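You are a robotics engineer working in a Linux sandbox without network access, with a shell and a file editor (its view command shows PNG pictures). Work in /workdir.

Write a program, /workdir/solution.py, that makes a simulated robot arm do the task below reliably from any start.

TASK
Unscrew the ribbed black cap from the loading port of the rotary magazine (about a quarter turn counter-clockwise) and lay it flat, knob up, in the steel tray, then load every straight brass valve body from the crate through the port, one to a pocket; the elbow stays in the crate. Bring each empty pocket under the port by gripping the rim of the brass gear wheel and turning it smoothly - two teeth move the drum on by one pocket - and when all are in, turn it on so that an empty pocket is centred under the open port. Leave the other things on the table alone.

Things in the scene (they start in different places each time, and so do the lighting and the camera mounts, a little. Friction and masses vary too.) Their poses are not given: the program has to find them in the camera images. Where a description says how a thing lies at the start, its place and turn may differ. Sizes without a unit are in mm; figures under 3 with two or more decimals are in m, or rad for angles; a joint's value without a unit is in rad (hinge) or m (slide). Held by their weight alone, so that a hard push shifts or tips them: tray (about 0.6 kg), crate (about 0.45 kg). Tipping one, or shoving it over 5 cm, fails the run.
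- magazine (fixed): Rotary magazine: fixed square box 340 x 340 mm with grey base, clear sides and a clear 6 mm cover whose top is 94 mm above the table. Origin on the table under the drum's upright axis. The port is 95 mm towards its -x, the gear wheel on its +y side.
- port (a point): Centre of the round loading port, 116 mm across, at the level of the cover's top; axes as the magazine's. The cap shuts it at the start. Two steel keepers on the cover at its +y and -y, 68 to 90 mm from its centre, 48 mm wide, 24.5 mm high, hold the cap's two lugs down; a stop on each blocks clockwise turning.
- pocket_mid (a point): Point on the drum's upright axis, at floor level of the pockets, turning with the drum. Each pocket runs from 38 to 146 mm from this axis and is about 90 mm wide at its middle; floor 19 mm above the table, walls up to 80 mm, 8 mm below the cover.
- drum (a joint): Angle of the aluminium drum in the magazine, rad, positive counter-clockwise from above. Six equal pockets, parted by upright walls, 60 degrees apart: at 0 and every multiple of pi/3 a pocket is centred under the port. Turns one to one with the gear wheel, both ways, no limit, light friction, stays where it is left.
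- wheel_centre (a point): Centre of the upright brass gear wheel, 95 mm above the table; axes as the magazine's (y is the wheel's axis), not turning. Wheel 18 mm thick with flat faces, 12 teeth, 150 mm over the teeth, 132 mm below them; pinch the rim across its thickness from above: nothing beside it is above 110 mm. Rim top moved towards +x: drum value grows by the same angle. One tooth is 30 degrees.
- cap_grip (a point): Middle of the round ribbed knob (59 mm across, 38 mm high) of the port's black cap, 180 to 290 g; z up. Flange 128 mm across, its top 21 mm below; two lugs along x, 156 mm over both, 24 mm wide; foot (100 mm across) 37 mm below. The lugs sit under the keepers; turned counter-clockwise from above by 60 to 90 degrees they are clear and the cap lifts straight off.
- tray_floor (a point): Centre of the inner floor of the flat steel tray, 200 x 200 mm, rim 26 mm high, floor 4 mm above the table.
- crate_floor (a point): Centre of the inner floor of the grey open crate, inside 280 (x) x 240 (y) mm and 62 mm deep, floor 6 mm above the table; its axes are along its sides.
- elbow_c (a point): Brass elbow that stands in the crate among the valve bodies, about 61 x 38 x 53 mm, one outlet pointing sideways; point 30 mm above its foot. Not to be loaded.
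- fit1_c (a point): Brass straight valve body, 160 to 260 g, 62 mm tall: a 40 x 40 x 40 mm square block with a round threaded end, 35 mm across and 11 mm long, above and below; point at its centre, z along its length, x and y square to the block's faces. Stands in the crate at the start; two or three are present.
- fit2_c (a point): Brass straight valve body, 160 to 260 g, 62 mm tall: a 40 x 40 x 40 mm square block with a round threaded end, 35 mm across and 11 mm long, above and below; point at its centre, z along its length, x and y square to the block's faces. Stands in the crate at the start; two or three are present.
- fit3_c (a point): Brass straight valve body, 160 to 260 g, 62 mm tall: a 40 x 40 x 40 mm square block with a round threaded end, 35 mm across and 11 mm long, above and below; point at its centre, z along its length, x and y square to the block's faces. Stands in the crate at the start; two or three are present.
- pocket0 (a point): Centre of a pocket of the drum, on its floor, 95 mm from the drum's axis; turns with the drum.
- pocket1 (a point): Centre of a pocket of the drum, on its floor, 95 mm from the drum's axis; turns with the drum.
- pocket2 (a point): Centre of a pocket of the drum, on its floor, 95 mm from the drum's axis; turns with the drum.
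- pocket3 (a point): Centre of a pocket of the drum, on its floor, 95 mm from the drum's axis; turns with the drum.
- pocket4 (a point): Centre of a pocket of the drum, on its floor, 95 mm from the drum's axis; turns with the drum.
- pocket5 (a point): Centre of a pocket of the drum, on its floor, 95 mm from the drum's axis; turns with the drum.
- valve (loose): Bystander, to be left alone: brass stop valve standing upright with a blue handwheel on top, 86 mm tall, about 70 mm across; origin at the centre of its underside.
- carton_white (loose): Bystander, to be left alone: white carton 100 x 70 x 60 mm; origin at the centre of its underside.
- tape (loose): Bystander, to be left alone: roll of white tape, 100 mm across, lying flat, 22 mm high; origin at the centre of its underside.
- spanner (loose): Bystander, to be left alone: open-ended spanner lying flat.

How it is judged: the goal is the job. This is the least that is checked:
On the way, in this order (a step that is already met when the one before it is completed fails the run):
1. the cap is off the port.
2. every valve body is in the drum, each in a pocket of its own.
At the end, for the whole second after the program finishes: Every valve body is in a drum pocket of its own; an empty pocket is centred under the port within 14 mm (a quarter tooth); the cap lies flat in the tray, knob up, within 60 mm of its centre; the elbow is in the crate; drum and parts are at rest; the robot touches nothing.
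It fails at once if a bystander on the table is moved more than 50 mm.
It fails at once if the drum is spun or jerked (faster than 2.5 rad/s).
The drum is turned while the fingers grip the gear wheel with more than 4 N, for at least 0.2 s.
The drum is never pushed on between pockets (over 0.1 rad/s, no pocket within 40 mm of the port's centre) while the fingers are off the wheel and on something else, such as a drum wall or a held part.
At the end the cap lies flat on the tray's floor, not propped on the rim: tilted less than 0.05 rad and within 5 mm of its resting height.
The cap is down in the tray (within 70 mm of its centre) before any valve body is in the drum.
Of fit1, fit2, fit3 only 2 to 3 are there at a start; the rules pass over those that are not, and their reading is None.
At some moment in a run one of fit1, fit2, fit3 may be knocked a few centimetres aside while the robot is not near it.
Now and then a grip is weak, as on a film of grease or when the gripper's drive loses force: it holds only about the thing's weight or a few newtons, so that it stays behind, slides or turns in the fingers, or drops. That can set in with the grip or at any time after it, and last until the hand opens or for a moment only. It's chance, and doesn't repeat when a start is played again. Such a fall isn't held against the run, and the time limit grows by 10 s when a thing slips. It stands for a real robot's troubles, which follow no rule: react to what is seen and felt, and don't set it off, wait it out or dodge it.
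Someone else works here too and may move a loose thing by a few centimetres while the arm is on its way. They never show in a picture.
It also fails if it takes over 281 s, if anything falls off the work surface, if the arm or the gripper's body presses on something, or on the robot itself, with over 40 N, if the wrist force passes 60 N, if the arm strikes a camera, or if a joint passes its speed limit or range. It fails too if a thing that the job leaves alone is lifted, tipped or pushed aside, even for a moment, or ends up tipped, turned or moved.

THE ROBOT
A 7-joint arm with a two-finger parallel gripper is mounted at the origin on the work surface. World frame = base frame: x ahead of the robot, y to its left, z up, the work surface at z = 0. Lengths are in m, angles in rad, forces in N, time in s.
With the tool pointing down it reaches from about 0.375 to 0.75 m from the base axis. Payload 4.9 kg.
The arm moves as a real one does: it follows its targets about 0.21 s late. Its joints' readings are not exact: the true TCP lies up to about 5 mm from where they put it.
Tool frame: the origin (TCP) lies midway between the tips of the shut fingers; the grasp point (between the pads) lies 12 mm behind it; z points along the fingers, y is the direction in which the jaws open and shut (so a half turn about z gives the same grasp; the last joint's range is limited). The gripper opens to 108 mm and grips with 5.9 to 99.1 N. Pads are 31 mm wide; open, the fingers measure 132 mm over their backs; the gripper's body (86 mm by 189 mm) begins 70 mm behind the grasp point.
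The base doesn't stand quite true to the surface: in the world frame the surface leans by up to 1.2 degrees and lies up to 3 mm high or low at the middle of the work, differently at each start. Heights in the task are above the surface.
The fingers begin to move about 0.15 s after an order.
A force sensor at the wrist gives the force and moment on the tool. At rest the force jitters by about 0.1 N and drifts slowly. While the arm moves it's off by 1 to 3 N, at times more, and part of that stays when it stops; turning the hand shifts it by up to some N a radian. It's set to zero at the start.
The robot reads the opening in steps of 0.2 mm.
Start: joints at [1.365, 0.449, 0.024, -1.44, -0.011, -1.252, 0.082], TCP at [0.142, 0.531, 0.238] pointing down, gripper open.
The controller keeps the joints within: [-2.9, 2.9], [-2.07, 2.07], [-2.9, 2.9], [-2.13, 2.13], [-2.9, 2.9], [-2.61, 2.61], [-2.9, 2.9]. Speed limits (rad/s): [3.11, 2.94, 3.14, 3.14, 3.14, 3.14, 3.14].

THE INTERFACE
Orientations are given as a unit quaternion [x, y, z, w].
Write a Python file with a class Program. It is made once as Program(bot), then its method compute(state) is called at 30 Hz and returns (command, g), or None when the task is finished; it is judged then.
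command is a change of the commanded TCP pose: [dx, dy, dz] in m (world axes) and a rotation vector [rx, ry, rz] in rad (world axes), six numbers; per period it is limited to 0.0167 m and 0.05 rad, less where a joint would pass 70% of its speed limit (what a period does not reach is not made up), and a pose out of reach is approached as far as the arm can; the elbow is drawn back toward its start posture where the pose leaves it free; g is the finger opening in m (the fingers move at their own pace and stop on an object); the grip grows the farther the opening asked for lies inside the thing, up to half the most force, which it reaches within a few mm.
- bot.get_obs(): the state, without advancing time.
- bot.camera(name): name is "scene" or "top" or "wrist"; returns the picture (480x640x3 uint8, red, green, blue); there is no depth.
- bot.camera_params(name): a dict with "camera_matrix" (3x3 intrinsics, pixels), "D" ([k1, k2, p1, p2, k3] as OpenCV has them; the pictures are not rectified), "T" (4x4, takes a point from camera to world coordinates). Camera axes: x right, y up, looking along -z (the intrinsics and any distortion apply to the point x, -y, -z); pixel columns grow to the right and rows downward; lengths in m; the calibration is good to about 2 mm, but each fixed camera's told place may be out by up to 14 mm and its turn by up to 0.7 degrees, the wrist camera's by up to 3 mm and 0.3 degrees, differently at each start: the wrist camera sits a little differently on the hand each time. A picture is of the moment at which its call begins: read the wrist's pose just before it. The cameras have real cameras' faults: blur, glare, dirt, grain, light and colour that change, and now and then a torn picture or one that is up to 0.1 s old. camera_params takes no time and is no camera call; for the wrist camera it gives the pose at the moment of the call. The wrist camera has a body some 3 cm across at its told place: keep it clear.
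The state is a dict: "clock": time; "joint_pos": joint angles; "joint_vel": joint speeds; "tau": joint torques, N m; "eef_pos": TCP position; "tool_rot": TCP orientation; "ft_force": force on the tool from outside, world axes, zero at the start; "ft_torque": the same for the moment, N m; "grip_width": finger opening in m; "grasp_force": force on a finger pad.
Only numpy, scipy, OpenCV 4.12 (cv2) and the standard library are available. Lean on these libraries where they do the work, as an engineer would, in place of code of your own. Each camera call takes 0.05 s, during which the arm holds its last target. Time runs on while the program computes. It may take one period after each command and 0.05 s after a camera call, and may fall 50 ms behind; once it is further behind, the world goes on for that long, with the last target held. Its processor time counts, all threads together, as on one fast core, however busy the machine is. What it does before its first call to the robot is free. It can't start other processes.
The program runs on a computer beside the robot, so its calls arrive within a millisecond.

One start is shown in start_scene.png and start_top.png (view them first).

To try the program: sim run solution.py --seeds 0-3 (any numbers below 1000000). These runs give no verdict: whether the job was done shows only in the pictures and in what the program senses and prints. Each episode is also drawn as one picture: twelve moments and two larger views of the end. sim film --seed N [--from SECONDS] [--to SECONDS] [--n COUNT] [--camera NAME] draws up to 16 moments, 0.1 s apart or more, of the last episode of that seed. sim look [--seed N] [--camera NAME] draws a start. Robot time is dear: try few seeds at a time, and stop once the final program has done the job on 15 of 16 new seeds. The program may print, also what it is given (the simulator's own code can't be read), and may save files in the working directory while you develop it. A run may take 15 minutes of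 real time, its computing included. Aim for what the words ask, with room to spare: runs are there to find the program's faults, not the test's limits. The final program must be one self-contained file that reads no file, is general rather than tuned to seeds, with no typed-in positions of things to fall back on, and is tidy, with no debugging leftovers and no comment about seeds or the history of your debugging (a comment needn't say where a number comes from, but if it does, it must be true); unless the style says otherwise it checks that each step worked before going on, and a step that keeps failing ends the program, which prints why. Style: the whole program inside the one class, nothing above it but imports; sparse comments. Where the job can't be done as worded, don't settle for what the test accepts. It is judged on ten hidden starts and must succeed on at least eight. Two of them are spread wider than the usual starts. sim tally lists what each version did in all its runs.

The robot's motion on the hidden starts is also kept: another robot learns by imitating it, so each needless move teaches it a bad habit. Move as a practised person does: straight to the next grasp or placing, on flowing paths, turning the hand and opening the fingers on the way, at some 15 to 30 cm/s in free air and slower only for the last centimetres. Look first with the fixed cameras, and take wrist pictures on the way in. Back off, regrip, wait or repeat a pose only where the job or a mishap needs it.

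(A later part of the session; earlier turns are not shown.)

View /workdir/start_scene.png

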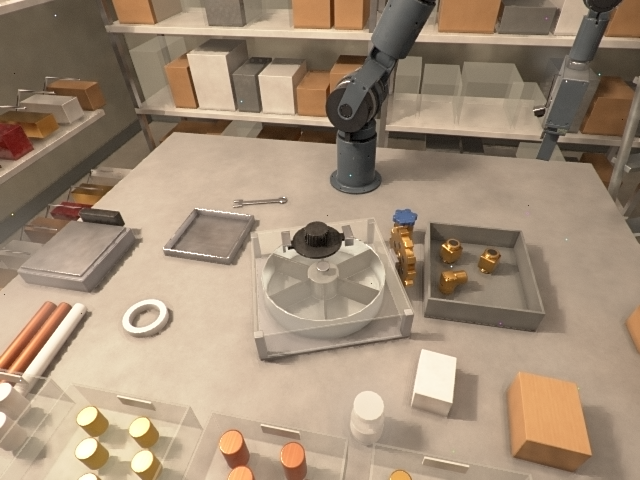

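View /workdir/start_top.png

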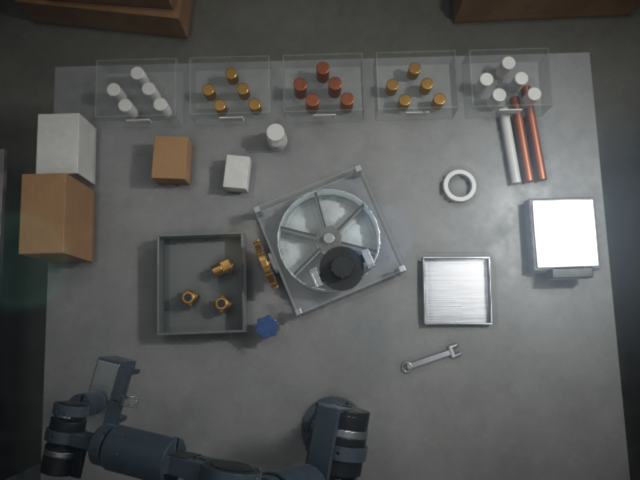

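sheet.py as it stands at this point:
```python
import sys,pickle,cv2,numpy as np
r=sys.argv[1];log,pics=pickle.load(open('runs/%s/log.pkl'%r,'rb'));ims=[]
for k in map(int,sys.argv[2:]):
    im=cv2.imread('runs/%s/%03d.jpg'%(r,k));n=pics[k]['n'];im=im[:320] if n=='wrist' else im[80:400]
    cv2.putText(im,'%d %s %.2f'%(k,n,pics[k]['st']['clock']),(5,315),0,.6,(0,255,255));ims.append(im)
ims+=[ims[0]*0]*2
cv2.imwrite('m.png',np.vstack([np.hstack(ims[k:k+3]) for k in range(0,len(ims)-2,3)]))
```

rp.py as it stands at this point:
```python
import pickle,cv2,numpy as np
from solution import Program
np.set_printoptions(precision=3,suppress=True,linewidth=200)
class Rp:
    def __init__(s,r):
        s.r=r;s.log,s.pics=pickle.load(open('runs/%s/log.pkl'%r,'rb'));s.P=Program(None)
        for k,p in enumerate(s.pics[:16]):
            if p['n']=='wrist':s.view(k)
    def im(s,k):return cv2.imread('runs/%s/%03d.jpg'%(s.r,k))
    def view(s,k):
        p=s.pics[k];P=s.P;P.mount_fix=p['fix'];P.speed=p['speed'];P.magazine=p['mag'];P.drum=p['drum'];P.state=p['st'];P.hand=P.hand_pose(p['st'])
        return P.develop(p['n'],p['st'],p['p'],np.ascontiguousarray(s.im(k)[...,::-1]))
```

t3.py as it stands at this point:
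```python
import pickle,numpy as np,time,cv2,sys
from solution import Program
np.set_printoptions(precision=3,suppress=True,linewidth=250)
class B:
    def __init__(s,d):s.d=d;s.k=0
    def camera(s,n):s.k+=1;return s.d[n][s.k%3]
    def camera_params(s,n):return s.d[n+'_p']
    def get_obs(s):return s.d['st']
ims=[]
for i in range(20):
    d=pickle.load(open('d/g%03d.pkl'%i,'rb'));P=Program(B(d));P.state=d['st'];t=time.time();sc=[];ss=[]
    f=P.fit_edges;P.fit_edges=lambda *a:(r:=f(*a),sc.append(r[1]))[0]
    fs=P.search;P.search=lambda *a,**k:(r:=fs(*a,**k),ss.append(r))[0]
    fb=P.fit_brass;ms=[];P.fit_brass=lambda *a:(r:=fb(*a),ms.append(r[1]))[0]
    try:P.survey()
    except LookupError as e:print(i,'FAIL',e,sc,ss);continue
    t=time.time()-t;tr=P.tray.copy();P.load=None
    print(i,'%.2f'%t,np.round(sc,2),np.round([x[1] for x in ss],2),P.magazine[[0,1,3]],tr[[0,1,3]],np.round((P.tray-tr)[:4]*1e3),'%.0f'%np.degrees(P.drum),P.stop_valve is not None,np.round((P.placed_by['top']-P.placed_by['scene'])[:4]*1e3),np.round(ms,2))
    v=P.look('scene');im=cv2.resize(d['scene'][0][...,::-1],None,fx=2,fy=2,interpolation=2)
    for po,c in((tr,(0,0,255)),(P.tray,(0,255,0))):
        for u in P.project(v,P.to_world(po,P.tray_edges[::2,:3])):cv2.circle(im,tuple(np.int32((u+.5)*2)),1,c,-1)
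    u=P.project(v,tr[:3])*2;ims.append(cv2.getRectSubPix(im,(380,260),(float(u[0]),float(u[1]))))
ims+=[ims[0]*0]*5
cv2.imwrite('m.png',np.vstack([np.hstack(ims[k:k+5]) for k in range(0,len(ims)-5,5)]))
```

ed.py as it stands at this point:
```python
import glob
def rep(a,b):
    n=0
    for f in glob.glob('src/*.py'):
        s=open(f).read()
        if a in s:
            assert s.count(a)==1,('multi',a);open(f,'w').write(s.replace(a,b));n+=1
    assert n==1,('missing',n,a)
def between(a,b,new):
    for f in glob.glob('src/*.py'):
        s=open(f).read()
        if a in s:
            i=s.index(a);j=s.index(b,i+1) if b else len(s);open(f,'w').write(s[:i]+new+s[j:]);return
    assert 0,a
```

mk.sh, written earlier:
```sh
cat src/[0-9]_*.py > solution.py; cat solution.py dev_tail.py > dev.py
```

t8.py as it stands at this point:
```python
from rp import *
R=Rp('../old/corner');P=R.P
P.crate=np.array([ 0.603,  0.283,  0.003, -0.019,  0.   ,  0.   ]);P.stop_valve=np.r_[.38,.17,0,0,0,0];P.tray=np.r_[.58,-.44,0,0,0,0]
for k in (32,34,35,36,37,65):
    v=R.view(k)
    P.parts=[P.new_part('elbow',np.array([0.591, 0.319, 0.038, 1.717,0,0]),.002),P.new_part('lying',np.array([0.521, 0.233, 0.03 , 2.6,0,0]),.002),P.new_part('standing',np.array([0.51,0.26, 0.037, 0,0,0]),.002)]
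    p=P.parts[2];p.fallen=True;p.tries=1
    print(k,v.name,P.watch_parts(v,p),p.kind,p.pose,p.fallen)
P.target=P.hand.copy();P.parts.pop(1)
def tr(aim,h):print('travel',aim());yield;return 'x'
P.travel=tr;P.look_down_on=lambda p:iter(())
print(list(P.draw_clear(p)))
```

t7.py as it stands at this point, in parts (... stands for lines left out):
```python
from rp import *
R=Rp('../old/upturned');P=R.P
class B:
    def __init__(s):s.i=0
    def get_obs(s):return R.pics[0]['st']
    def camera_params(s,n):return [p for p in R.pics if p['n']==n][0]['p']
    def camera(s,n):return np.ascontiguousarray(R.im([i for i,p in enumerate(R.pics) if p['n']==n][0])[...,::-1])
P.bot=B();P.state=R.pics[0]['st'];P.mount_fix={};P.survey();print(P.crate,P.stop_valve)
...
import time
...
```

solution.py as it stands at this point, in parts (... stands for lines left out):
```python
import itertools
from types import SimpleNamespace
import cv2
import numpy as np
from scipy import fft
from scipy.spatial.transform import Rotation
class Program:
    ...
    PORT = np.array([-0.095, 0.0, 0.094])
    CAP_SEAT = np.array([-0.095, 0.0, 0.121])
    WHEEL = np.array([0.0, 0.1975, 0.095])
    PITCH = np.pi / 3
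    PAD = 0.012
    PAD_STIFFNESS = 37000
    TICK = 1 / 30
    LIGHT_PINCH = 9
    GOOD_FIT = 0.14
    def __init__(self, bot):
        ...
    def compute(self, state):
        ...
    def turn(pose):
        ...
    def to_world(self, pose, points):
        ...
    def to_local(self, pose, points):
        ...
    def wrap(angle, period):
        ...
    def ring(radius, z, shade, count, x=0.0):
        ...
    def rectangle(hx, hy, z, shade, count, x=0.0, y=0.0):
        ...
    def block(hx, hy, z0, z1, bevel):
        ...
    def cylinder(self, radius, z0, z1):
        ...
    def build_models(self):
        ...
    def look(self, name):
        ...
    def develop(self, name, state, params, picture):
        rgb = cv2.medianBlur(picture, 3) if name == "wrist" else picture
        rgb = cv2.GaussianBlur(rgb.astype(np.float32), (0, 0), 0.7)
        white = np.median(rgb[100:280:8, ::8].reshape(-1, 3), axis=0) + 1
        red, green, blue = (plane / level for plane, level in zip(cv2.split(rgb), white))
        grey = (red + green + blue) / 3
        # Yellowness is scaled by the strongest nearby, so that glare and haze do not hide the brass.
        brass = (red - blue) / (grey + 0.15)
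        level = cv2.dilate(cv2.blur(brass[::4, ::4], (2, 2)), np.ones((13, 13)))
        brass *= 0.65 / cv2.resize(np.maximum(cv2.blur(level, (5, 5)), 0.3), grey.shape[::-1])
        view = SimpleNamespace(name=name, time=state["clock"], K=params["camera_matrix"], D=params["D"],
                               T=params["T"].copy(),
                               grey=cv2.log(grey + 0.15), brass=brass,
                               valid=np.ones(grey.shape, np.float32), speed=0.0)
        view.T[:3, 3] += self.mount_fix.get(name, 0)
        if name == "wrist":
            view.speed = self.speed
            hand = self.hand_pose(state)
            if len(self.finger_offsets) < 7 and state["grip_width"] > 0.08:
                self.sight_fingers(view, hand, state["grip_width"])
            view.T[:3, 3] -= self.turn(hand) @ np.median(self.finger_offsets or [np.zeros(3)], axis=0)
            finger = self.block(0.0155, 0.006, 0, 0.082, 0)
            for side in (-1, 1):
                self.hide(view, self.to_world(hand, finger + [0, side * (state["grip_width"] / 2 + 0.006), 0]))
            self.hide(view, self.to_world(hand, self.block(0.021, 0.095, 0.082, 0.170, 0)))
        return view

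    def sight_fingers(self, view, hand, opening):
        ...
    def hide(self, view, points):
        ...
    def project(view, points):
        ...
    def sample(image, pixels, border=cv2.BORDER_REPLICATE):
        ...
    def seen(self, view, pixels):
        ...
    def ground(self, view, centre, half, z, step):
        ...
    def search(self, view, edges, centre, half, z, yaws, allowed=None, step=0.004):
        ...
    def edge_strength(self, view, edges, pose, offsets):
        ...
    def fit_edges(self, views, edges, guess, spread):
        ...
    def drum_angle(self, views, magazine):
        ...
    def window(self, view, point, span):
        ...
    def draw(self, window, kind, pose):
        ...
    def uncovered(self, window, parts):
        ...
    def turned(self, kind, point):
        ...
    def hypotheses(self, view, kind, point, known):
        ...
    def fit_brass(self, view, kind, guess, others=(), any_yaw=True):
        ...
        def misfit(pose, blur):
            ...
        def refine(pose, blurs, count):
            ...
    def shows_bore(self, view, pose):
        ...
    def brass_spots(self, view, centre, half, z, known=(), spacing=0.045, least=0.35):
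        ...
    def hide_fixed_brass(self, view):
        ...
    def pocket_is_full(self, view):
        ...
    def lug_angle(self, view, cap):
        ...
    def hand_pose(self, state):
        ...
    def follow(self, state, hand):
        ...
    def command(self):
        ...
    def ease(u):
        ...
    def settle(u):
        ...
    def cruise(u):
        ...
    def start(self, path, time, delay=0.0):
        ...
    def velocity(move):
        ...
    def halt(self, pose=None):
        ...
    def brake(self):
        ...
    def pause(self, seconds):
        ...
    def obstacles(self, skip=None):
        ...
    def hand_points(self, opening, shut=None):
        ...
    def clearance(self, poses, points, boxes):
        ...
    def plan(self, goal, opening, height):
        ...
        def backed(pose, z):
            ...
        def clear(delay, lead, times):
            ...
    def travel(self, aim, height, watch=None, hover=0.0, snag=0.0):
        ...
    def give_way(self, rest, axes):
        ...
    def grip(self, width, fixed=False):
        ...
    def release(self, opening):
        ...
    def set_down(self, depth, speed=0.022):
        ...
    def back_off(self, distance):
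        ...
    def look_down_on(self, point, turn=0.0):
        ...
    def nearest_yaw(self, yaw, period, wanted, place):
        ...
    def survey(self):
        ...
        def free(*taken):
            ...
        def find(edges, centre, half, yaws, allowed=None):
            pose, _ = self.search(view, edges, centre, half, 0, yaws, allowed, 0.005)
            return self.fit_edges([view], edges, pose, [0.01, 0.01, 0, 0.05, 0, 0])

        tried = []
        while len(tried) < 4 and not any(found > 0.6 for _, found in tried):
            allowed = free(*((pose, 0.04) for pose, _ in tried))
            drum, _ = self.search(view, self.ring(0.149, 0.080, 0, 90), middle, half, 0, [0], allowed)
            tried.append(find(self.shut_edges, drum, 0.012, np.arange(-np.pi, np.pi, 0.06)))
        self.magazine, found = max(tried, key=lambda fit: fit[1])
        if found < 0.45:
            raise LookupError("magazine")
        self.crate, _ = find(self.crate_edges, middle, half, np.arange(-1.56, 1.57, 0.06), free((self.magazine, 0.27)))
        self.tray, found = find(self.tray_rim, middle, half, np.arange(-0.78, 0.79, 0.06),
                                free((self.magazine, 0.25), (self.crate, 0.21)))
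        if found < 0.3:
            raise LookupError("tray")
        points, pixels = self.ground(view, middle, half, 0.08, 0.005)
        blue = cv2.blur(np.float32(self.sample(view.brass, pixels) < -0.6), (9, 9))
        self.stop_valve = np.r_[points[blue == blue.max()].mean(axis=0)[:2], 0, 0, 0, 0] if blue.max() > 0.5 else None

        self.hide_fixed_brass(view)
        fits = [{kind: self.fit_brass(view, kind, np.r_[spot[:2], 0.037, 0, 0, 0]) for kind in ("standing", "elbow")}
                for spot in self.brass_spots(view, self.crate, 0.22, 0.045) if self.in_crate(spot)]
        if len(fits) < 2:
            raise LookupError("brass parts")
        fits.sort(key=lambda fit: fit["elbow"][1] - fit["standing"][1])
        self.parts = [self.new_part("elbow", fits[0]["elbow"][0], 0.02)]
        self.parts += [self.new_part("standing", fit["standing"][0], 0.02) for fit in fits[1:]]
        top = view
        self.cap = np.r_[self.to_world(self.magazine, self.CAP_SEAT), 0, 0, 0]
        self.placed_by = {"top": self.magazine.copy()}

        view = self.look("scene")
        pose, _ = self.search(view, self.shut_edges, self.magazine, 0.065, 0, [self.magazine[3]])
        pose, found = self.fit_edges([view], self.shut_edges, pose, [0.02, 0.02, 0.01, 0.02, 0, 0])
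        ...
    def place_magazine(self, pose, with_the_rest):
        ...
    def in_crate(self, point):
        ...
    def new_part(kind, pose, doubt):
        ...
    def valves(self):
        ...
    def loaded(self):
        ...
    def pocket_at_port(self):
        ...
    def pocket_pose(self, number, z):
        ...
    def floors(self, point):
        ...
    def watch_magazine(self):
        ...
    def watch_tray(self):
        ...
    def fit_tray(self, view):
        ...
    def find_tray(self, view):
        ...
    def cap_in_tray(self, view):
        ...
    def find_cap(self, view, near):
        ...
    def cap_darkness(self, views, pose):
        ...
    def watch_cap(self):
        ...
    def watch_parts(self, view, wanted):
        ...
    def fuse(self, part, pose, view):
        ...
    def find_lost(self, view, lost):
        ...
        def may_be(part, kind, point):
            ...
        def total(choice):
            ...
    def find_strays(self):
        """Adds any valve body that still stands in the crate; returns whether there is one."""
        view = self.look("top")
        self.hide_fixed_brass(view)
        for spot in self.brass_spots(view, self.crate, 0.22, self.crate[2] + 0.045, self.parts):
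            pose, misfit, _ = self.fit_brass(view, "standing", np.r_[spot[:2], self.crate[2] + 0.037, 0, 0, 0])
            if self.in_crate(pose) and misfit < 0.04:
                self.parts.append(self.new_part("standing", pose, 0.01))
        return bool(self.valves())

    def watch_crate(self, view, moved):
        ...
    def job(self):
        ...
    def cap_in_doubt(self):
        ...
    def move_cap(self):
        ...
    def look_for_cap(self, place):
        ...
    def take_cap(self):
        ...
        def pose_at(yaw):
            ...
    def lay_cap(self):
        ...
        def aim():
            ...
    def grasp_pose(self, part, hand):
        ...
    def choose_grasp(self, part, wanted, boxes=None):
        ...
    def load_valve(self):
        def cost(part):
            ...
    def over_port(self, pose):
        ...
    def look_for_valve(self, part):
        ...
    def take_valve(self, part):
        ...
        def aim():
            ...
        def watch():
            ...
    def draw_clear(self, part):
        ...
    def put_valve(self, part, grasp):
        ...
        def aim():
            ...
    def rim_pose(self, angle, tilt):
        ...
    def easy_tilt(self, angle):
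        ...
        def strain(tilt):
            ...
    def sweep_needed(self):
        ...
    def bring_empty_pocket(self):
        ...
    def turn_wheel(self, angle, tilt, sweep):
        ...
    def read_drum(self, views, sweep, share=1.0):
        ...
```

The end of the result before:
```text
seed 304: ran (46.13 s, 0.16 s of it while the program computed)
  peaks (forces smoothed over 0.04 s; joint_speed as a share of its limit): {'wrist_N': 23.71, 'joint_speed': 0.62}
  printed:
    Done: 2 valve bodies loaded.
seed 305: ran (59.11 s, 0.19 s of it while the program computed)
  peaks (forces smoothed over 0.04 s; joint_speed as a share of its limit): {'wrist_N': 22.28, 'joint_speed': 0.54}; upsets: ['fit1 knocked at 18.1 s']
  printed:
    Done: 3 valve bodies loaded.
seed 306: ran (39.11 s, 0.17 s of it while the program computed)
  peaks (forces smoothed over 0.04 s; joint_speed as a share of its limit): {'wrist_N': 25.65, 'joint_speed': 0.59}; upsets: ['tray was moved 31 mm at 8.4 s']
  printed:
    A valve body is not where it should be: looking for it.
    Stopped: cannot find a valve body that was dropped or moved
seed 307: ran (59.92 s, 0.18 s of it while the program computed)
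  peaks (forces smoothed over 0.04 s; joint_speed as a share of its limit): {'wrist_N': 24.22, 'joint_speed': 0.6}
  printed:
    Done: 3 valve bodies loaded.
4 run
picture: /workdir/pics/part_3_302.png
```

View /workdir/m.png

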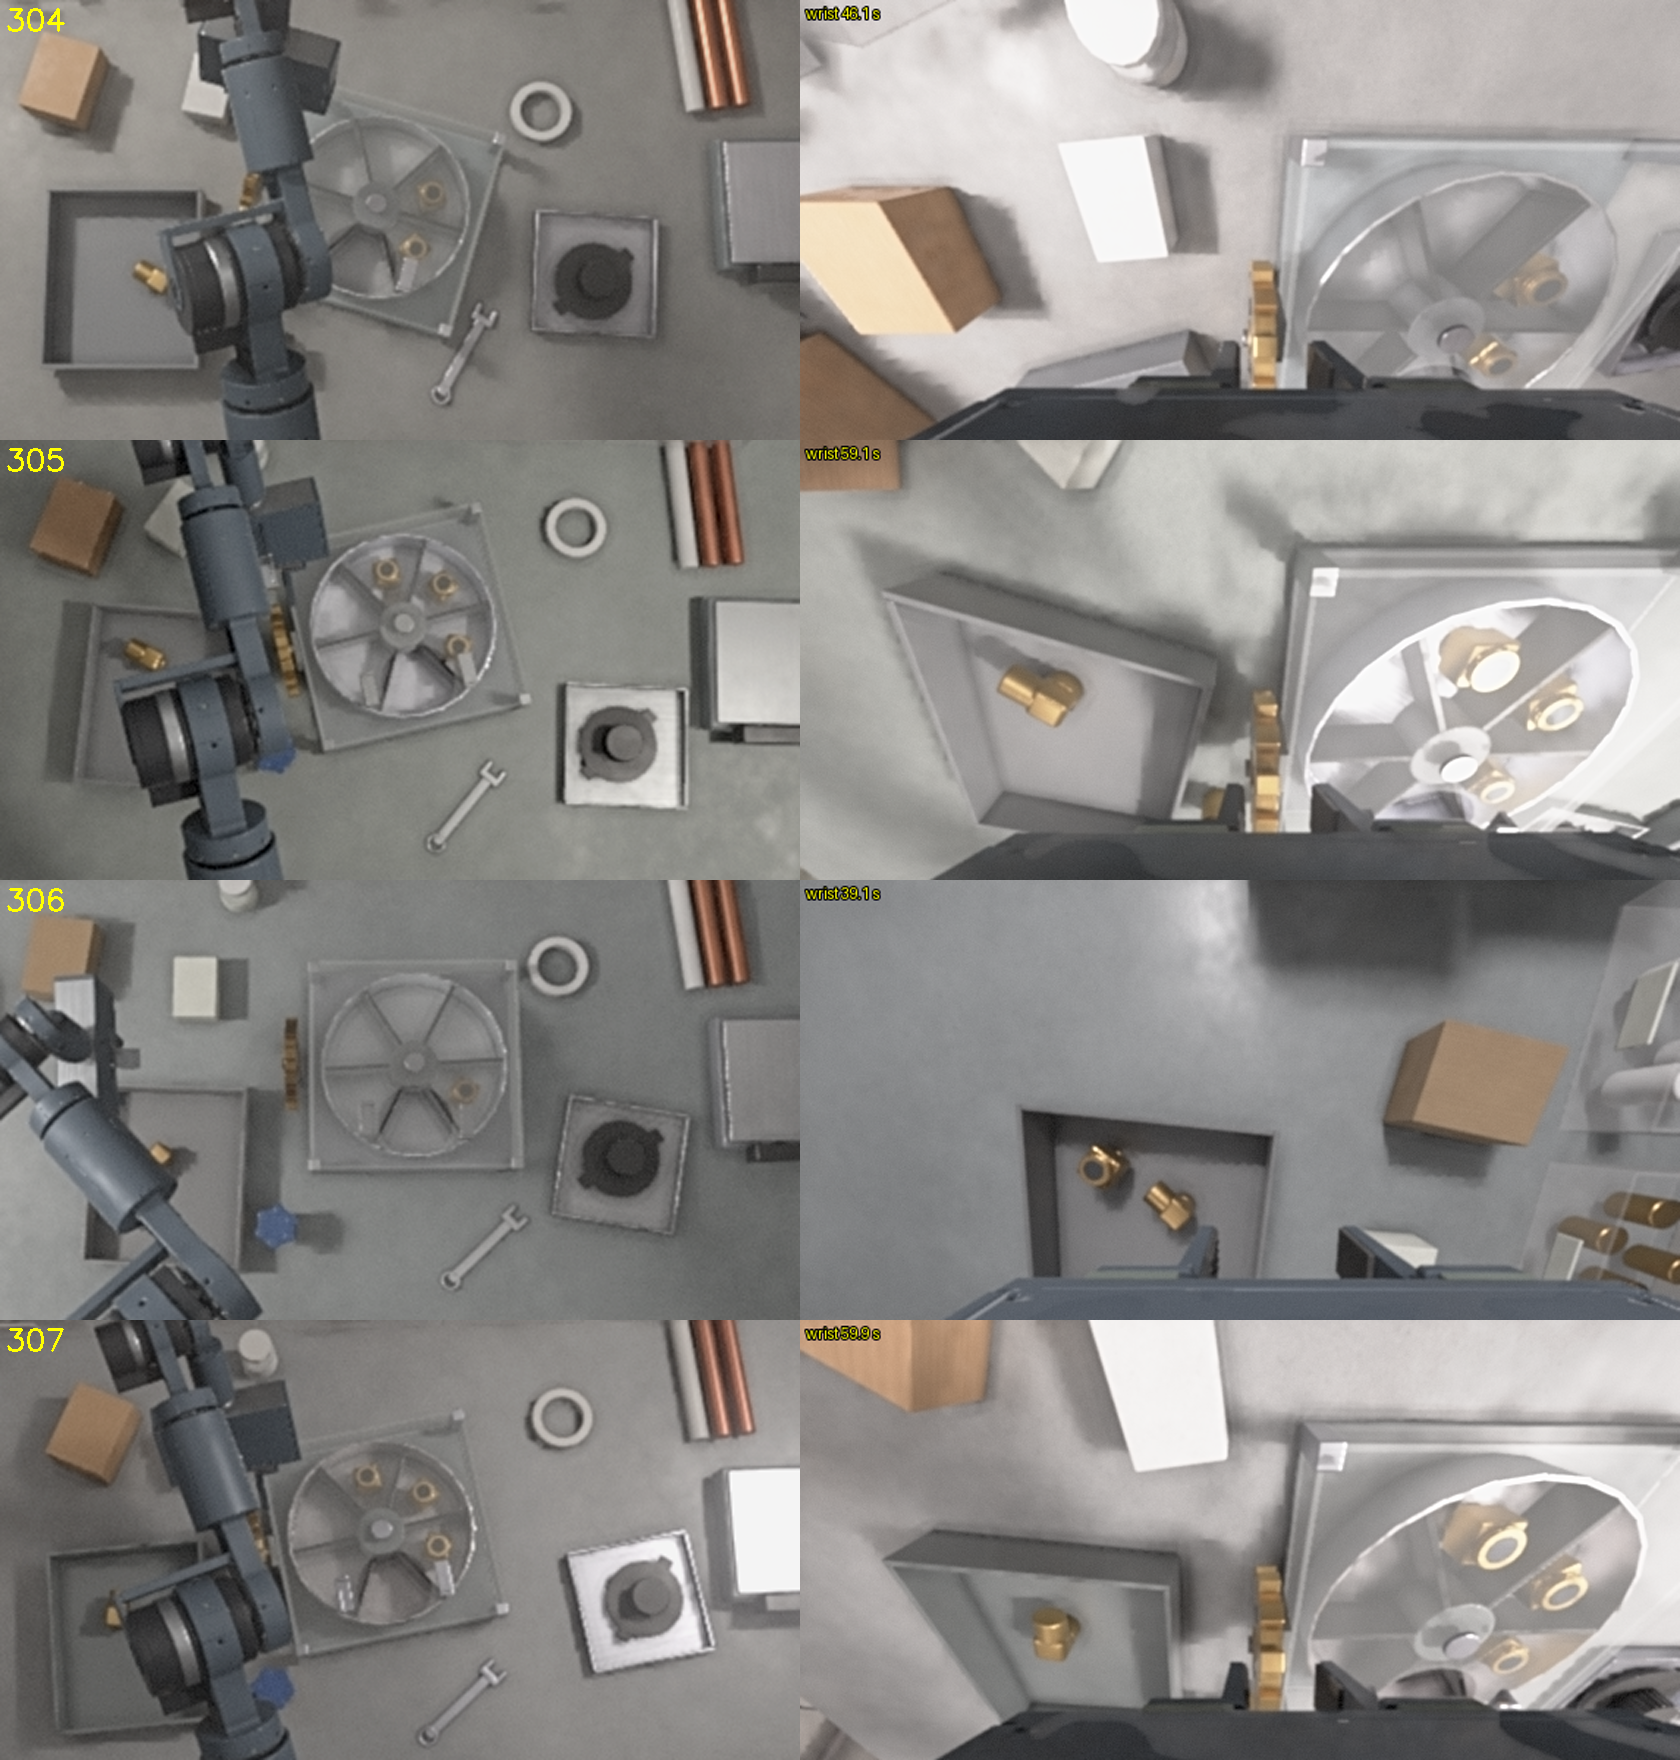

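```bash
cd /workdir && rm -rf runs/*; sim run dev.py --seeds 306 | cut -c1-200; r=$(ls runs); awk '$1<0.1 || $1>28' runs/$r/log.txt | cut -c1-170 | head -70; python3 sheet.py $r 0 1 2
```

View /workdir/m.png

View /workdir/pics/part_3_302.png

```text
seed 306: ran (39.31 s, 0.12 s of it while the program computed)
  peaks (forces smoothed over 0.04 s; joint_speed as a share of its limit): {'wrist_N': 23.18, 'joint_speed': 0.59}; upsets: ['tray was moved 31 mm at 8.4 s']
  printed:
    A valve body is not where it should be: looking for it.
    Stopped: cannot find a valve body that was dropped or moved
    id 52544 t 37.7 filled {0} drum 64.0
seed 306 drawn, picture: /workdir/pics/film_63_306.png
1 run
  0.00      . fit_edges 0   (array([ 0.59 , -0.093,  0.   , -0.008,  0.   ,  0.   ]), 0.895)
  0.00      . fit_edges 0   (array([ 0.415,  0.306,  0.   , -0.064,  0.   ,  0.   ]), 0.856)
  0.00      . fit_edges 0   (array([ 0.458, -0.418,  0.   , -0.177,  0.   ,  0.   ]), 0.796)
  0.00      . fit_brass 0  standing (array([0.445, 0.331, 0.037, 0.282, 0.   , 0.   ]), 0.433, 1.0)
  0.00      . fit_brass 0  elbow (array([0.451, 0.323, 0.037, 2.426, 0.   , 0.   ]), 0.024, 1.0)
  0.00      . fit_brass 0  standing (array([0.362, 0.378, 0.037, 0.991, 0.   , 0.   ]), 0.073, 1.0)
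  0.00      . fit_brass 0  elbow (array([0.361, 0.375, 0.037, 1.361, 0.   , 0.   ]), 0.272, 1.0)
  0.00      . fit_brass 0  standing (array([0.353, 0.282, 0.037, 1.324, 0.   , 0.   ]), 0.005, 1.0)
  0.00      . fit_brass 0  elbow (array([0.353, 0.292, 0.037, 4.675, 0.   , 0.   ]), 0.202, 1.0)
  0.00      . fit_brass 0  standing (array([0.539, 0.406, 0.037, 0.013, 0.   , 0.   ]), 0.499, 1.0)
  0.00      . fit_brass 0  elbow (array([0.547, 0.405, 0.037, 2.937, 0.   , 0.   ]), 0.227, 1.0)
  0.00      . fit_edges 1   (array([ 0.581, -0.112, -0.008,  0.011,  0.   ,  0.   ]), 0.748)
  0.00      . drum_angle 1   -0.39269908169872403
  0.00      . fit_edges 2   (array([ 0.454, -0.433,  0.   , -0.177,  0.   ,  0.   ]), 0.816)
  0.00      . fit_tray 2   (array([ 0.454, -0.433,  0.   , -0.177,  0.   ,  0.   ]), np.float32(0.47625002), 0.816)
  0.00      . find_tray 2   True
  0.00      . fit_edges 3   (array([ 0.459, -0.433,  0.   , -0.146,  0.   ,  0.   ]), 0.788)
  0.00      . fit_tray 3   (array([ 0.459, -0.433,  0.   , -0.146,  0.   ,  0.   ]), np.float32(0.524836), 0.788)
  0.00      . fit_edges 4   (array([0.144, 0.53 , 0.239, 1.309, 0.   , 0.   ]), 0.87)
 29.19      . drum_angle 44   -0.4799655442984404
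 30.18      . drum_angle 46   0.06981317007977317
 30.18      . pocket_is_full 46   False
 30.18      . pocket_is_full 46   False
 30.18 turn_wheel [0.519 0.425] 2.2s hand [0.614 0.093 0.135 0.001 0.439] shift [-0.4 -1.4 -1.8] w 18.0 gf 21 Fmax 23 drum 64.0
 30.48 release None 0.3s hand [ 0.614  0.092  0.135 -0.001  0.44 ] shift [-0.4 -1.4 -1.8] w 20.8 gf 0 Fmax 15 drum 64.0
 30.48      . choose_grasp 46   grasp [ 0.     0.    -0.004  0.     0.   ] open 66 room 2.8
 30.48      . choose_grasp 46   grasp [-0.008  0.    -0.004  0.     0.   ] open 66 room 11.7
 30.48      . choose_grasp 46   grasp [ 0.     0.    -0.004  0.     0.   ] open 66 room 2.8
 31.24      . watch_parts 47   False
 31.52      . watch_parts 48   False
 31.81      . fit_brass 49  elbow (array([0.453, 0.318, 0.041, 2.438, 0.   , 0.   ]), 1.0, 0.0)
 31.81      . fit_brass 49  standing (array([0.539, 0.392, 0.038, 0.95 , 0.   , 0.   ]), 0.839, 1.0)
 31.81      . find_lost 49   0
 31.81      . watch_parts 49   False
 32.09      . fit_brass 50  elbow (array([0.453, 0.318, 0.041, 2.438, 0.   , 0.   ]), 1.0, 0.0)
 32.09      . fit_brass 50  standing (array([0.515, 0.384, 0.038, 1.117, 0.   , 0.   ]), 0.656, 0.408)
 32.09      . watch_parts 50   False
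 32.38      . fit_brass 51  elbow (array([0.453, 0.318, 0.041, 2.438, 0.   , 0.   ]), 1.0, 0.0)
 32.38      . fit_brass 51  standing (array([0.53 , 0.403, 0.038, 0.282, 0.   , 0.   ]), 0.794, 0.709)
 32.38      . find_lost 51   0
 32.38      . watch_parts 51   False
 32.66      . fit_brass 52  elbow (array([0.453, 0.318, 0.041, 2.438, 0.   , 0.   ]), 1.0, 0.0)
 32.66      . fit_brass 52  standing (array([0.543, 0.395, 0.038, 0.027, 0.   , 0.   ]), 0.793, 1.0)
 32.66      . find_lost 52   0
 32.66      . watch_parts 52   False
 32.94      . fit_brass 53  elbow (array([0.453, 0.318, 0.041, 2.438, 0.   , 0.   ]), 1.0, 0.0)
 32.94      . fit_brass 53  standing (array([0.542, 0.394, 0.038, 0.655, 0.   , 0.   ]), 0.793, 1.0)
 32.94      . find_lost 53   0
 32.94      . watch_parts 53   False
 33.23      . fit_brass 54  elbow (array([0.453, 0.318, 0.041, 2.438, 0.   , 0.   ]), 1.0, 0.0)
 33.23      . fit_brass 54  standing (array([0.542, 0.395, 0.038, 0.059, 0.   , 0.   ]), 0.79, 1.0)
 33.23      . find_lost 54   0
 33.23      . watch_parts 54   False
 33.38 travel unsure 2.9s hand [0.537 0.392 0.102 0.023 0.011] shift [0. 0. 0.] w 66.0 gf 0 Fmax 3 drum 64.0
 33.38 take_valve None 2.9s hand [0.537 0.392 0.102 0.023 0.011] shift [0. 0. 0.] w 66.0 gf 0 Fmax 3 drum 64.0
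 33.58 release None 0.2s hand [0.537 0.393 0.102 0.023 0.011] shift [0. 0. 0.] w 68.8 gf 0 Fmax 1 drum 64.0
 33.81      . fit_brass 56  elbow (array([0.453, 0.318, 0.041, 2.438, 0.   , 0.   ]), 1.0, 0.0)
 33.81      . find_lost 56   0
 33.81      . watch_parts 56   False
 34.88 travel arrived 1.1s hand [0.5   0.392 0.245 0.023 0.007] shift [0. 0. 0.] w 75.0 gf 0 Fmax 2 drum 64.0
 35.14      . fit_brass 59  elbow (array([0.445, 0.314, 0.041, 2.255, 0.   , 0.   ]), 0.057, 0.948)
 35.14      . fit_brass 59  standing (array([0.361, 0.373, 0.039, 0.952, 0.   , 0.   ]), 1.0, 0.0)
 35.14      . find_lost 59   0
 35.14      . watch_parts 59   False
 35.14      . pocket_is_full 59   False
 35.14      . find_lost 59   0
 35.14      . watch_parts 59   False
 35.14      . pocket_is_full 59   False
 35.14      . find_lost 59   0
 35.14      . watch_parts 59   False
```

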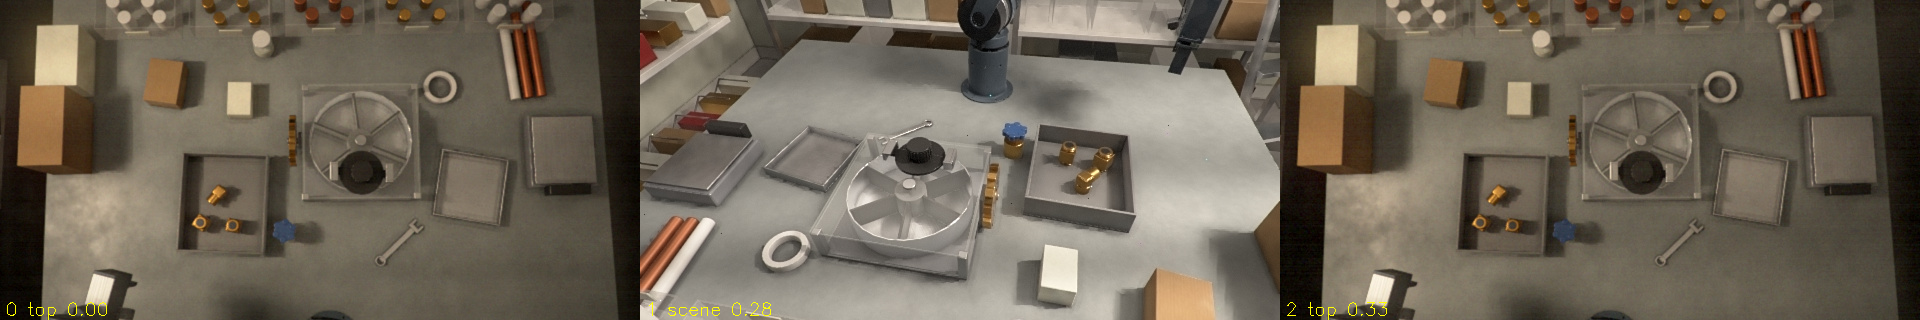

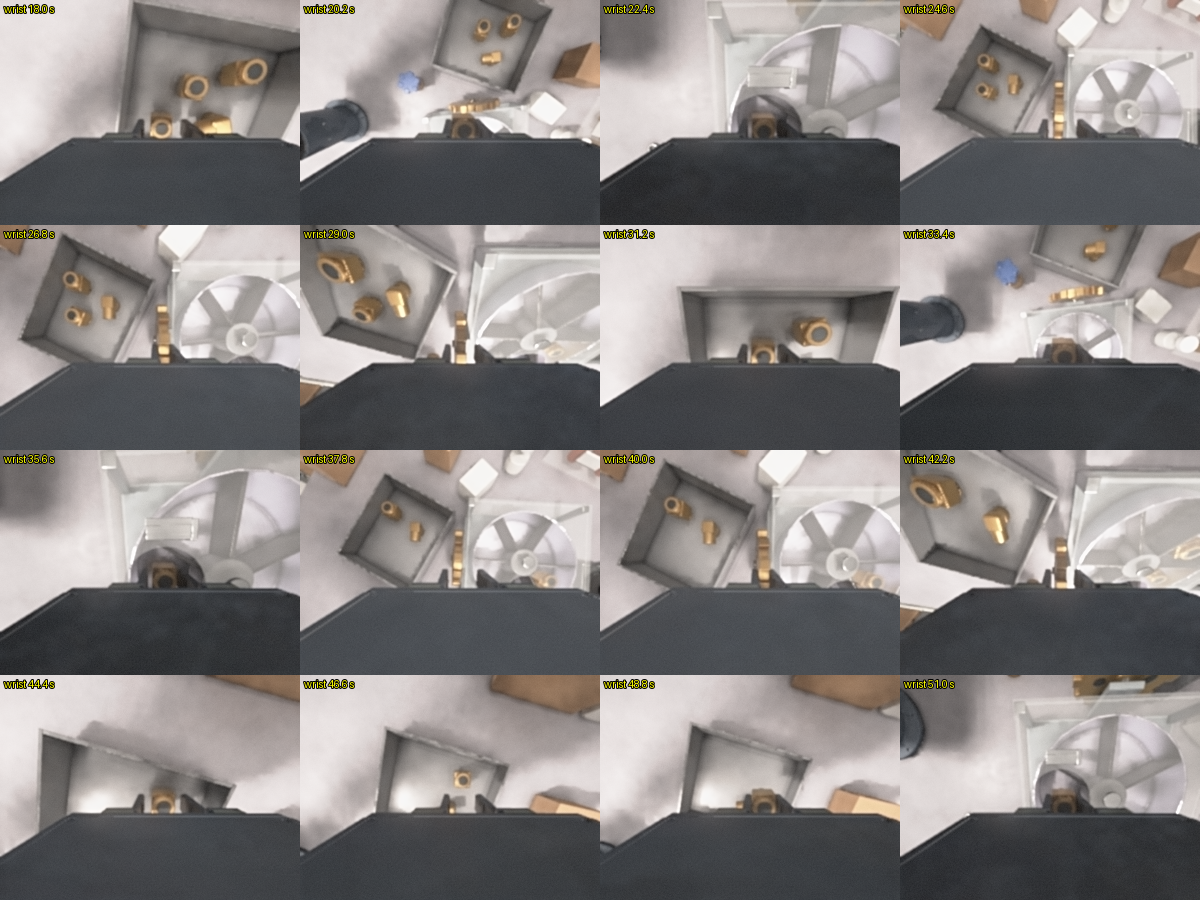

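```bash
cd /workdir && mv runs/52544 old/phantom; cat grab.py; cat > t14.py <<'E'
from rp import *
R=Rp('../old/phantom');P=R.P;ims=[]
for k in (0,2):
    v=R.view(k);f=lambda i:cv2.resize(i[200:360,150:320],None,fx=4,fy=4,interpolation=2)
    b=cv2.cvtColor(np.uint8(np.clip(v.brass*300,0,255)),8);ims.append(np.hstack([f(R.im(k)),f(b)]))
    for p in([.539,.406,.04],[.445,.331,.05],[.362,.39,.06],[.45,.25,.0]):
        u=np.int32(P.project(v,np.array(p)));print(k,p,R.im(k)[u[1],u[0]],v.brass[u[1],u[0]],np.exp(v.grey[u[1],u[0]])-.15)
cv2.imwrite('m.png',np.vstack(ims))
E
python3 t14.py; python3 t3.py | sed 's/.*\] \[/[/'
```

```text
import numpy as np, cv2, pickle, time, os
class Program:
    def __init__(s,bot):
        s.bot=bot
    def compute(s,st):
        d={'st':st}
        for n in ('top','scene','wrist'):
            d[n+'_p']=s.bot.camera_params(n)
            d[n]=[s.bot.camera(n) for _ in range(3)]
        k=len([f for f in os.listdir('d') if f.startswith('g')])
        pickle.dump(d,open('d/g%03d.pkl'%k,'wb'))
        if k==0:
            print(st); 
            for n in ('top','scene','wrist'): print(n,d[n+'_p'])
        return None
0 [0.539, 0.406, 0.04] [17 29 31] 0.3668396 0.2748995
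0 [0.445, 0.331, 0.05] [ 71 152 213] 0.56417584 1.4864873
0 [0.362, 0.39, 0.06] [ 89 164 220] 0.44285184 1.651454
0 [0.45, 0.25, 0.0] [ 90 106 118] -0.012889749 1.134575
2 [0.539, 0.406, 0.04] [32 37 46] 0.13761826 0.404906
2 [0.445, 0.331, 0.05] [ 64  96 115] 0.18914188 1.0333363
2 [0.362, 0.39, 0.06] [10 20 27] 0.3018296 0.22124895
2 [0.45, 0.25, 0.0] [74 86 98] -0.01175225 0.93212676
[ 0.43  0.03 -0.01  0.27 -0.01  0.29]
[ 0.41  0.02 -0.03  0.24 -0.02  0.24  0.01  0.24]
[ 0.47  0.03 -0.03  0.26 -0.02  0.25 -0.02  0.24]
[ 0.47  0.04  0.02  0.24  0.01  0.2  -0.01  0.22]
[0.42 0.03 0.01 0.23 0.   0.25]
[ 0.45  0.02  0.    0.23 -0.01  0.26]
[ 0.44  0.02  0.01  0.22 -0.02  0.26 -0.02  0.25]
[ 0.38  0.02  0.01  0.22 -0.01  0.26]
[0.45 0.02 0.01 0.22 0.02 0.21]
[ 0.46  0.01 -0.01  0.26 -0.01  0.26]
[ 0.49  0.02 -0.01  0.26 -0.01  0.24]
[ 0.46  0.02 -0.02  0.26 -0.02  0.28 -0.03  0.28]
[0.47 0.02 0.   0.23 0.01 0.19]
[ 0.43  0.05 -0.01  0.28  0.01  0.27  0.    0.24]
[ 0.43  0.07 -0.02  0.22 -0.01  0.24  0.01  0.26]
[ 0.48  0.02 -0.01  0.23 -0.    0.25]
[0.41 0.08 0.02 0.24 0.01 0.24 0.02 0.24]
[ 0.43  0.02 -0.01  0.23 -0.01  0.24]
[ 0.47  0.02 -0.02  0.22 -0.01  0.25 -0.01  0.24]
[ 0.44  0.02 -0.01  0.24 -0.01  0.25]
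```

View /workdir/m.png

```bash
cd /workdir && python3 t14.py >/dev/null; cp m.png m1.png
```

View /workdir/m1.png

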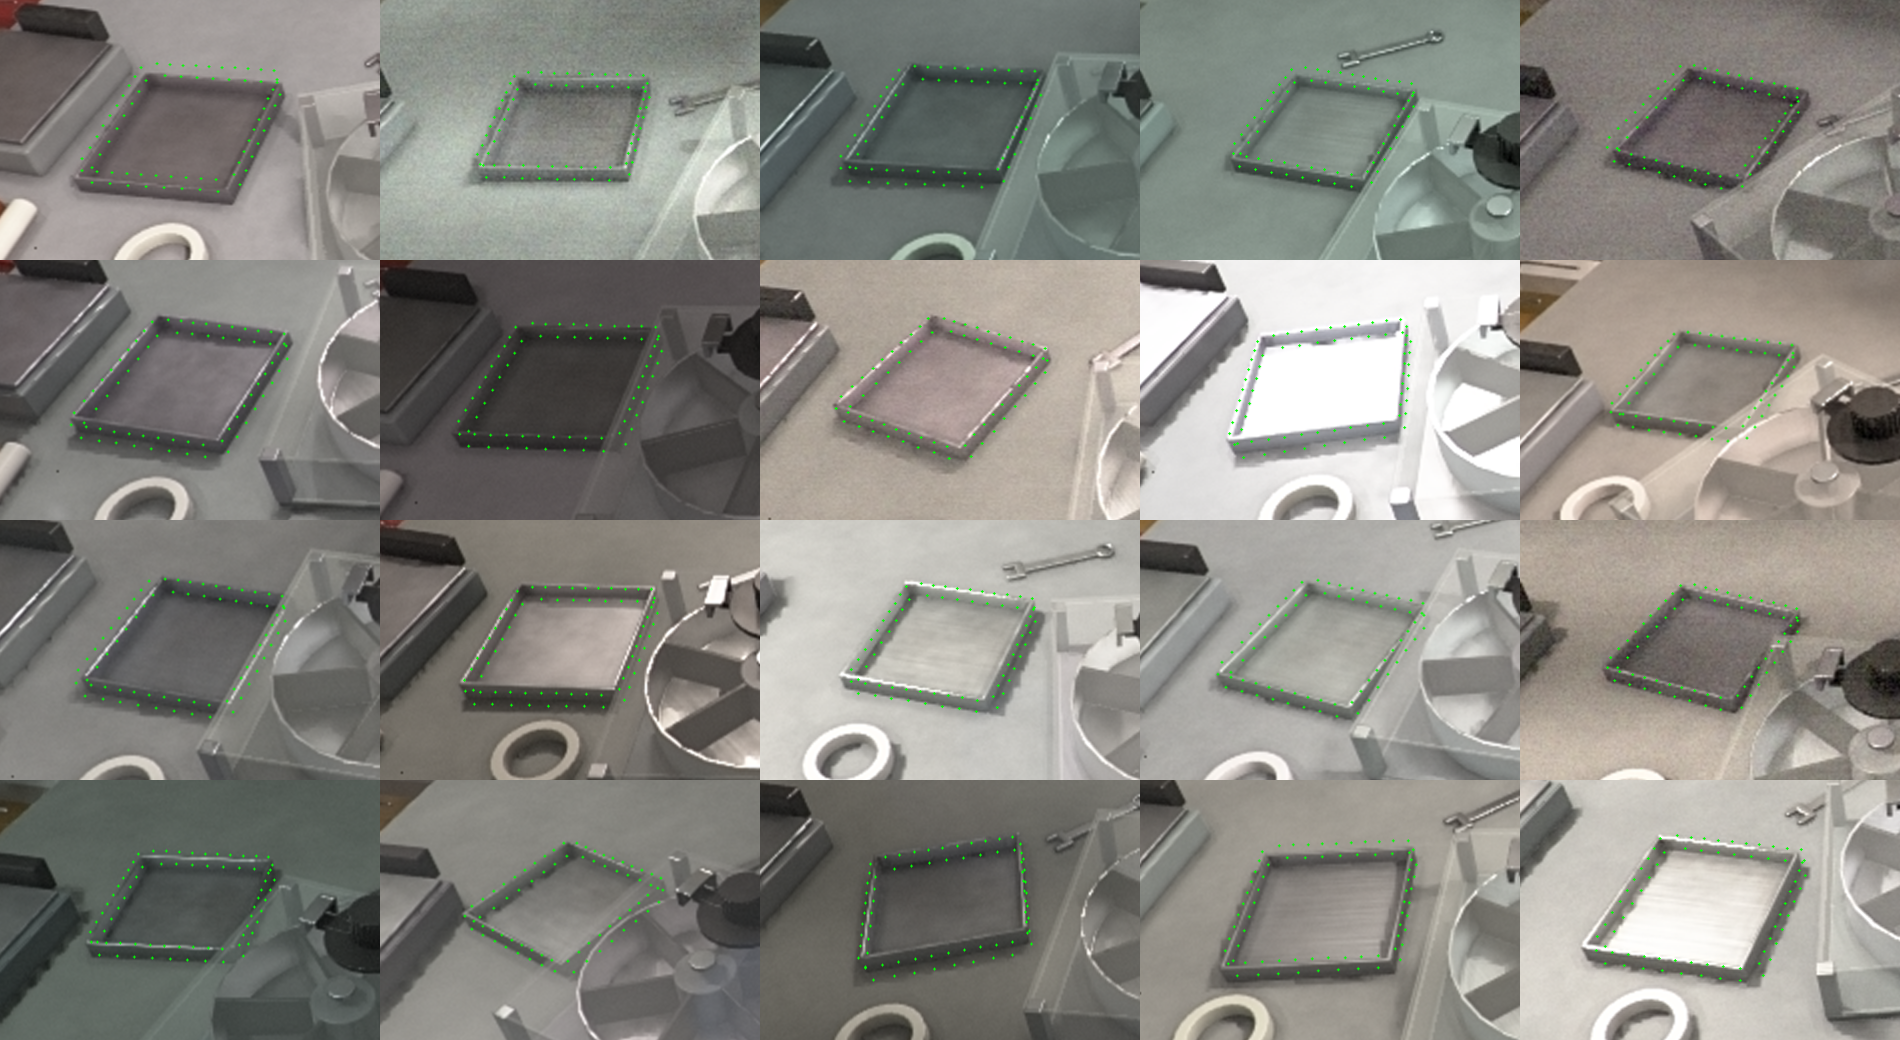

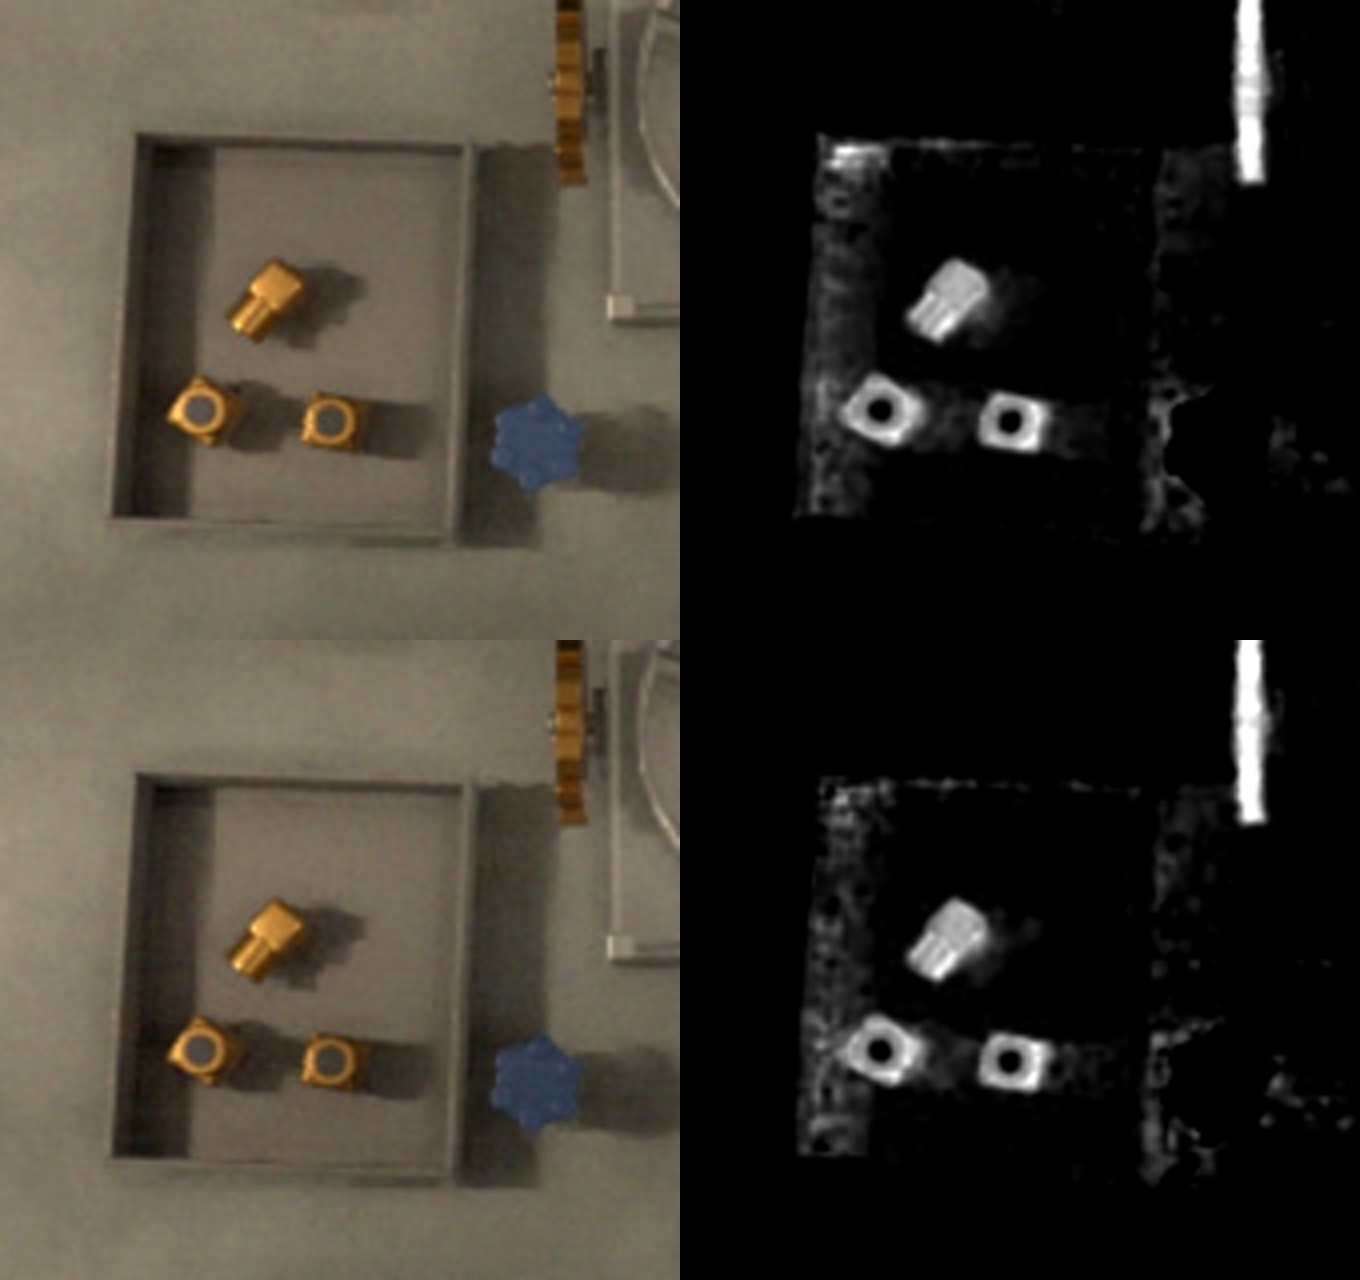

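```bash
cd /workdir && cp solution.py sol_prev.py && python3 - <<'E'
from ed import *
rep('''        brass = (red - blue) / (grey + 0.15)
''','''        brass = (red - blue - 0.1 * np.clip(1 - grey, 0, 1)) / (grey + 0.15)
''')
rep('''        # Yellowness is scaled by the strongest nearby, so that glare and haze do not hide the brass.
''','''        # Yellowness, less the tint of shadows, is scaled by the strongest nearby, so that haze does not hide brass.
''')
between('''        if len(fits) < 2:''','''        top = view''','''        valves = [fit["standing"] for fit in fits if fit["standing"][1] < 0.2]
        elbows = [fit["elbow"] for fit in fits if fit["standing"][1] >= 0.2 > fit["elbow"][1]]
        if not valves or not elbows:
            raise LookupError("brass parts")
        self.parts = [self.new_part("elbow", min(elbows, key=lambda fit: fit[1])[0], 0.02)]
        self.parts += [self.new_part("standing", pose, 0.02) for pose, _, _ in valves]
''')
rep('''self.in_crate(pose) and misfit < 0.04''','''self.in_crate(pose) and misfit < 0.1''')
E
sh mk.sh; cat > t15.py <<'E'
import rp,re,glob,numpy as np,sol_prev,solution
from rp import *
res=[];full=[]
for d in glob.glob('old/r1/*')+['old/phantom','old/drag','old/slot','old/corner','old/upturned','old/wall']:
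    Rs=[]
    for C in (sol_prev.Program,solution.Program):
        rp.Program=C;Rs.append(Rp('../'+d))
    for l in open(d+'/log.txt'):
        m=re.search(r'fit_brass (\d+) +(\w+) \(array\(\[(.*?)\]\), ([-\d.]+), ([\d.]+)',l)
        if m and float(m[4])<.14 and float(m[5])>.95 and Rs[0].pics[int(m[1])]['n']=='wrist':
            p=np.array(eval(m[3]));o=[R.P.fit_brass(R.view(int(m[1])),m[2],p,(),False) for R in Rs]
            if o[0][1]<.14:res.append([o[0][1],o[1][1],np.linalg.norm((o[0][0]-o[1][0])[:2])*1e3])
        m=re.search(r'pocket_is_full (\d+) +(\w+)',l)
        if m:full.append([R.P.pocket_is_full(R.view(int(m[1]))) for R in Rs])
res=np.array(res);print(len(res));print(np.percentile(res,[50,90,99,100],axis=0));full=np.array(full);print(full.sum(0),(full[:,0]!=full[:,1]).sum(),len(full))
R=Rp('../old/phantom');v=R.view(0);print(R.P.brass_spots(v,np.r_[.415,.306],.22,.045,least=.15))
E
python3 t15.py; python3 t3.py | sed 's/.*\] \[/[/'
```

```text
321
[[0.009 0.009 0.373]
 [0.035 0.036 0.872]
 [0.121 0.109 1.536]
 [0.134 0.145 2.175]]
[34 34] 0 100
[array([0.444, 0.329, 0.045]), array([0.36 , 0.371, 0.045]), array([0.351, 0.278, 0.045])]
[ 0.43  0.03 -0.01  0.26 -0.01  0.28]
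[ 0.41  0.03 -0.03  0.24 -0.02  0.25  0.02  0.24]
[ 0.47  0.03 -0.03  0.27 -0.02  0.26 -0.02  0.25]
[ 0.49  0.03 -0.    0.24 -0.    0.22 -0.02  0.24]
[0.41 0.04 0.01 0.23 0.02 0.26]
[ 0.45  0.02 -0.02  0.25 -0.01  0.27]
[ 0.44  0.02  0.    0.24 -0.01  0.27 -0.01  0.27]
[ 0.39  0.02 -0.01  0.24 -0.03  0.27]
[ 0.44  0.02 -0.01  0.24 -0.01  0.25]
[ 0.47  0.01 -0.01  0.28 -0.01  0.27]
[ 0.47  0.03 -0.02  0.25 -0.01  0.27]
[ 0.45  0.03 -0.02  0.28 -0.01  0.27 -0.03  0.3 ]
[0.48 0.02 0.01 0.2  0.   0.23]
[ 0.42  0.06 -0.01  0.27  0.01  0.27  0.01  0.24]
[ 0.42  0.01 -0.01  0.23 -0.01  0.25  0.    0.28]
[ 0.47  0.02 -0.01  0.24 -0.    0.24]
[ 0.41  0.08 -0.01  0.25 -0.01  0.27 -0.    0.26]
[ 0.43  0.02 -0.02  0.24 -0.02  0.25]
[ 0.46  0.02 -0.02  0.22 -0.01  0.25 -0.01  0.26]
[ 0.42  0.01 -0.03  0.24 -0.02  0.26]
```

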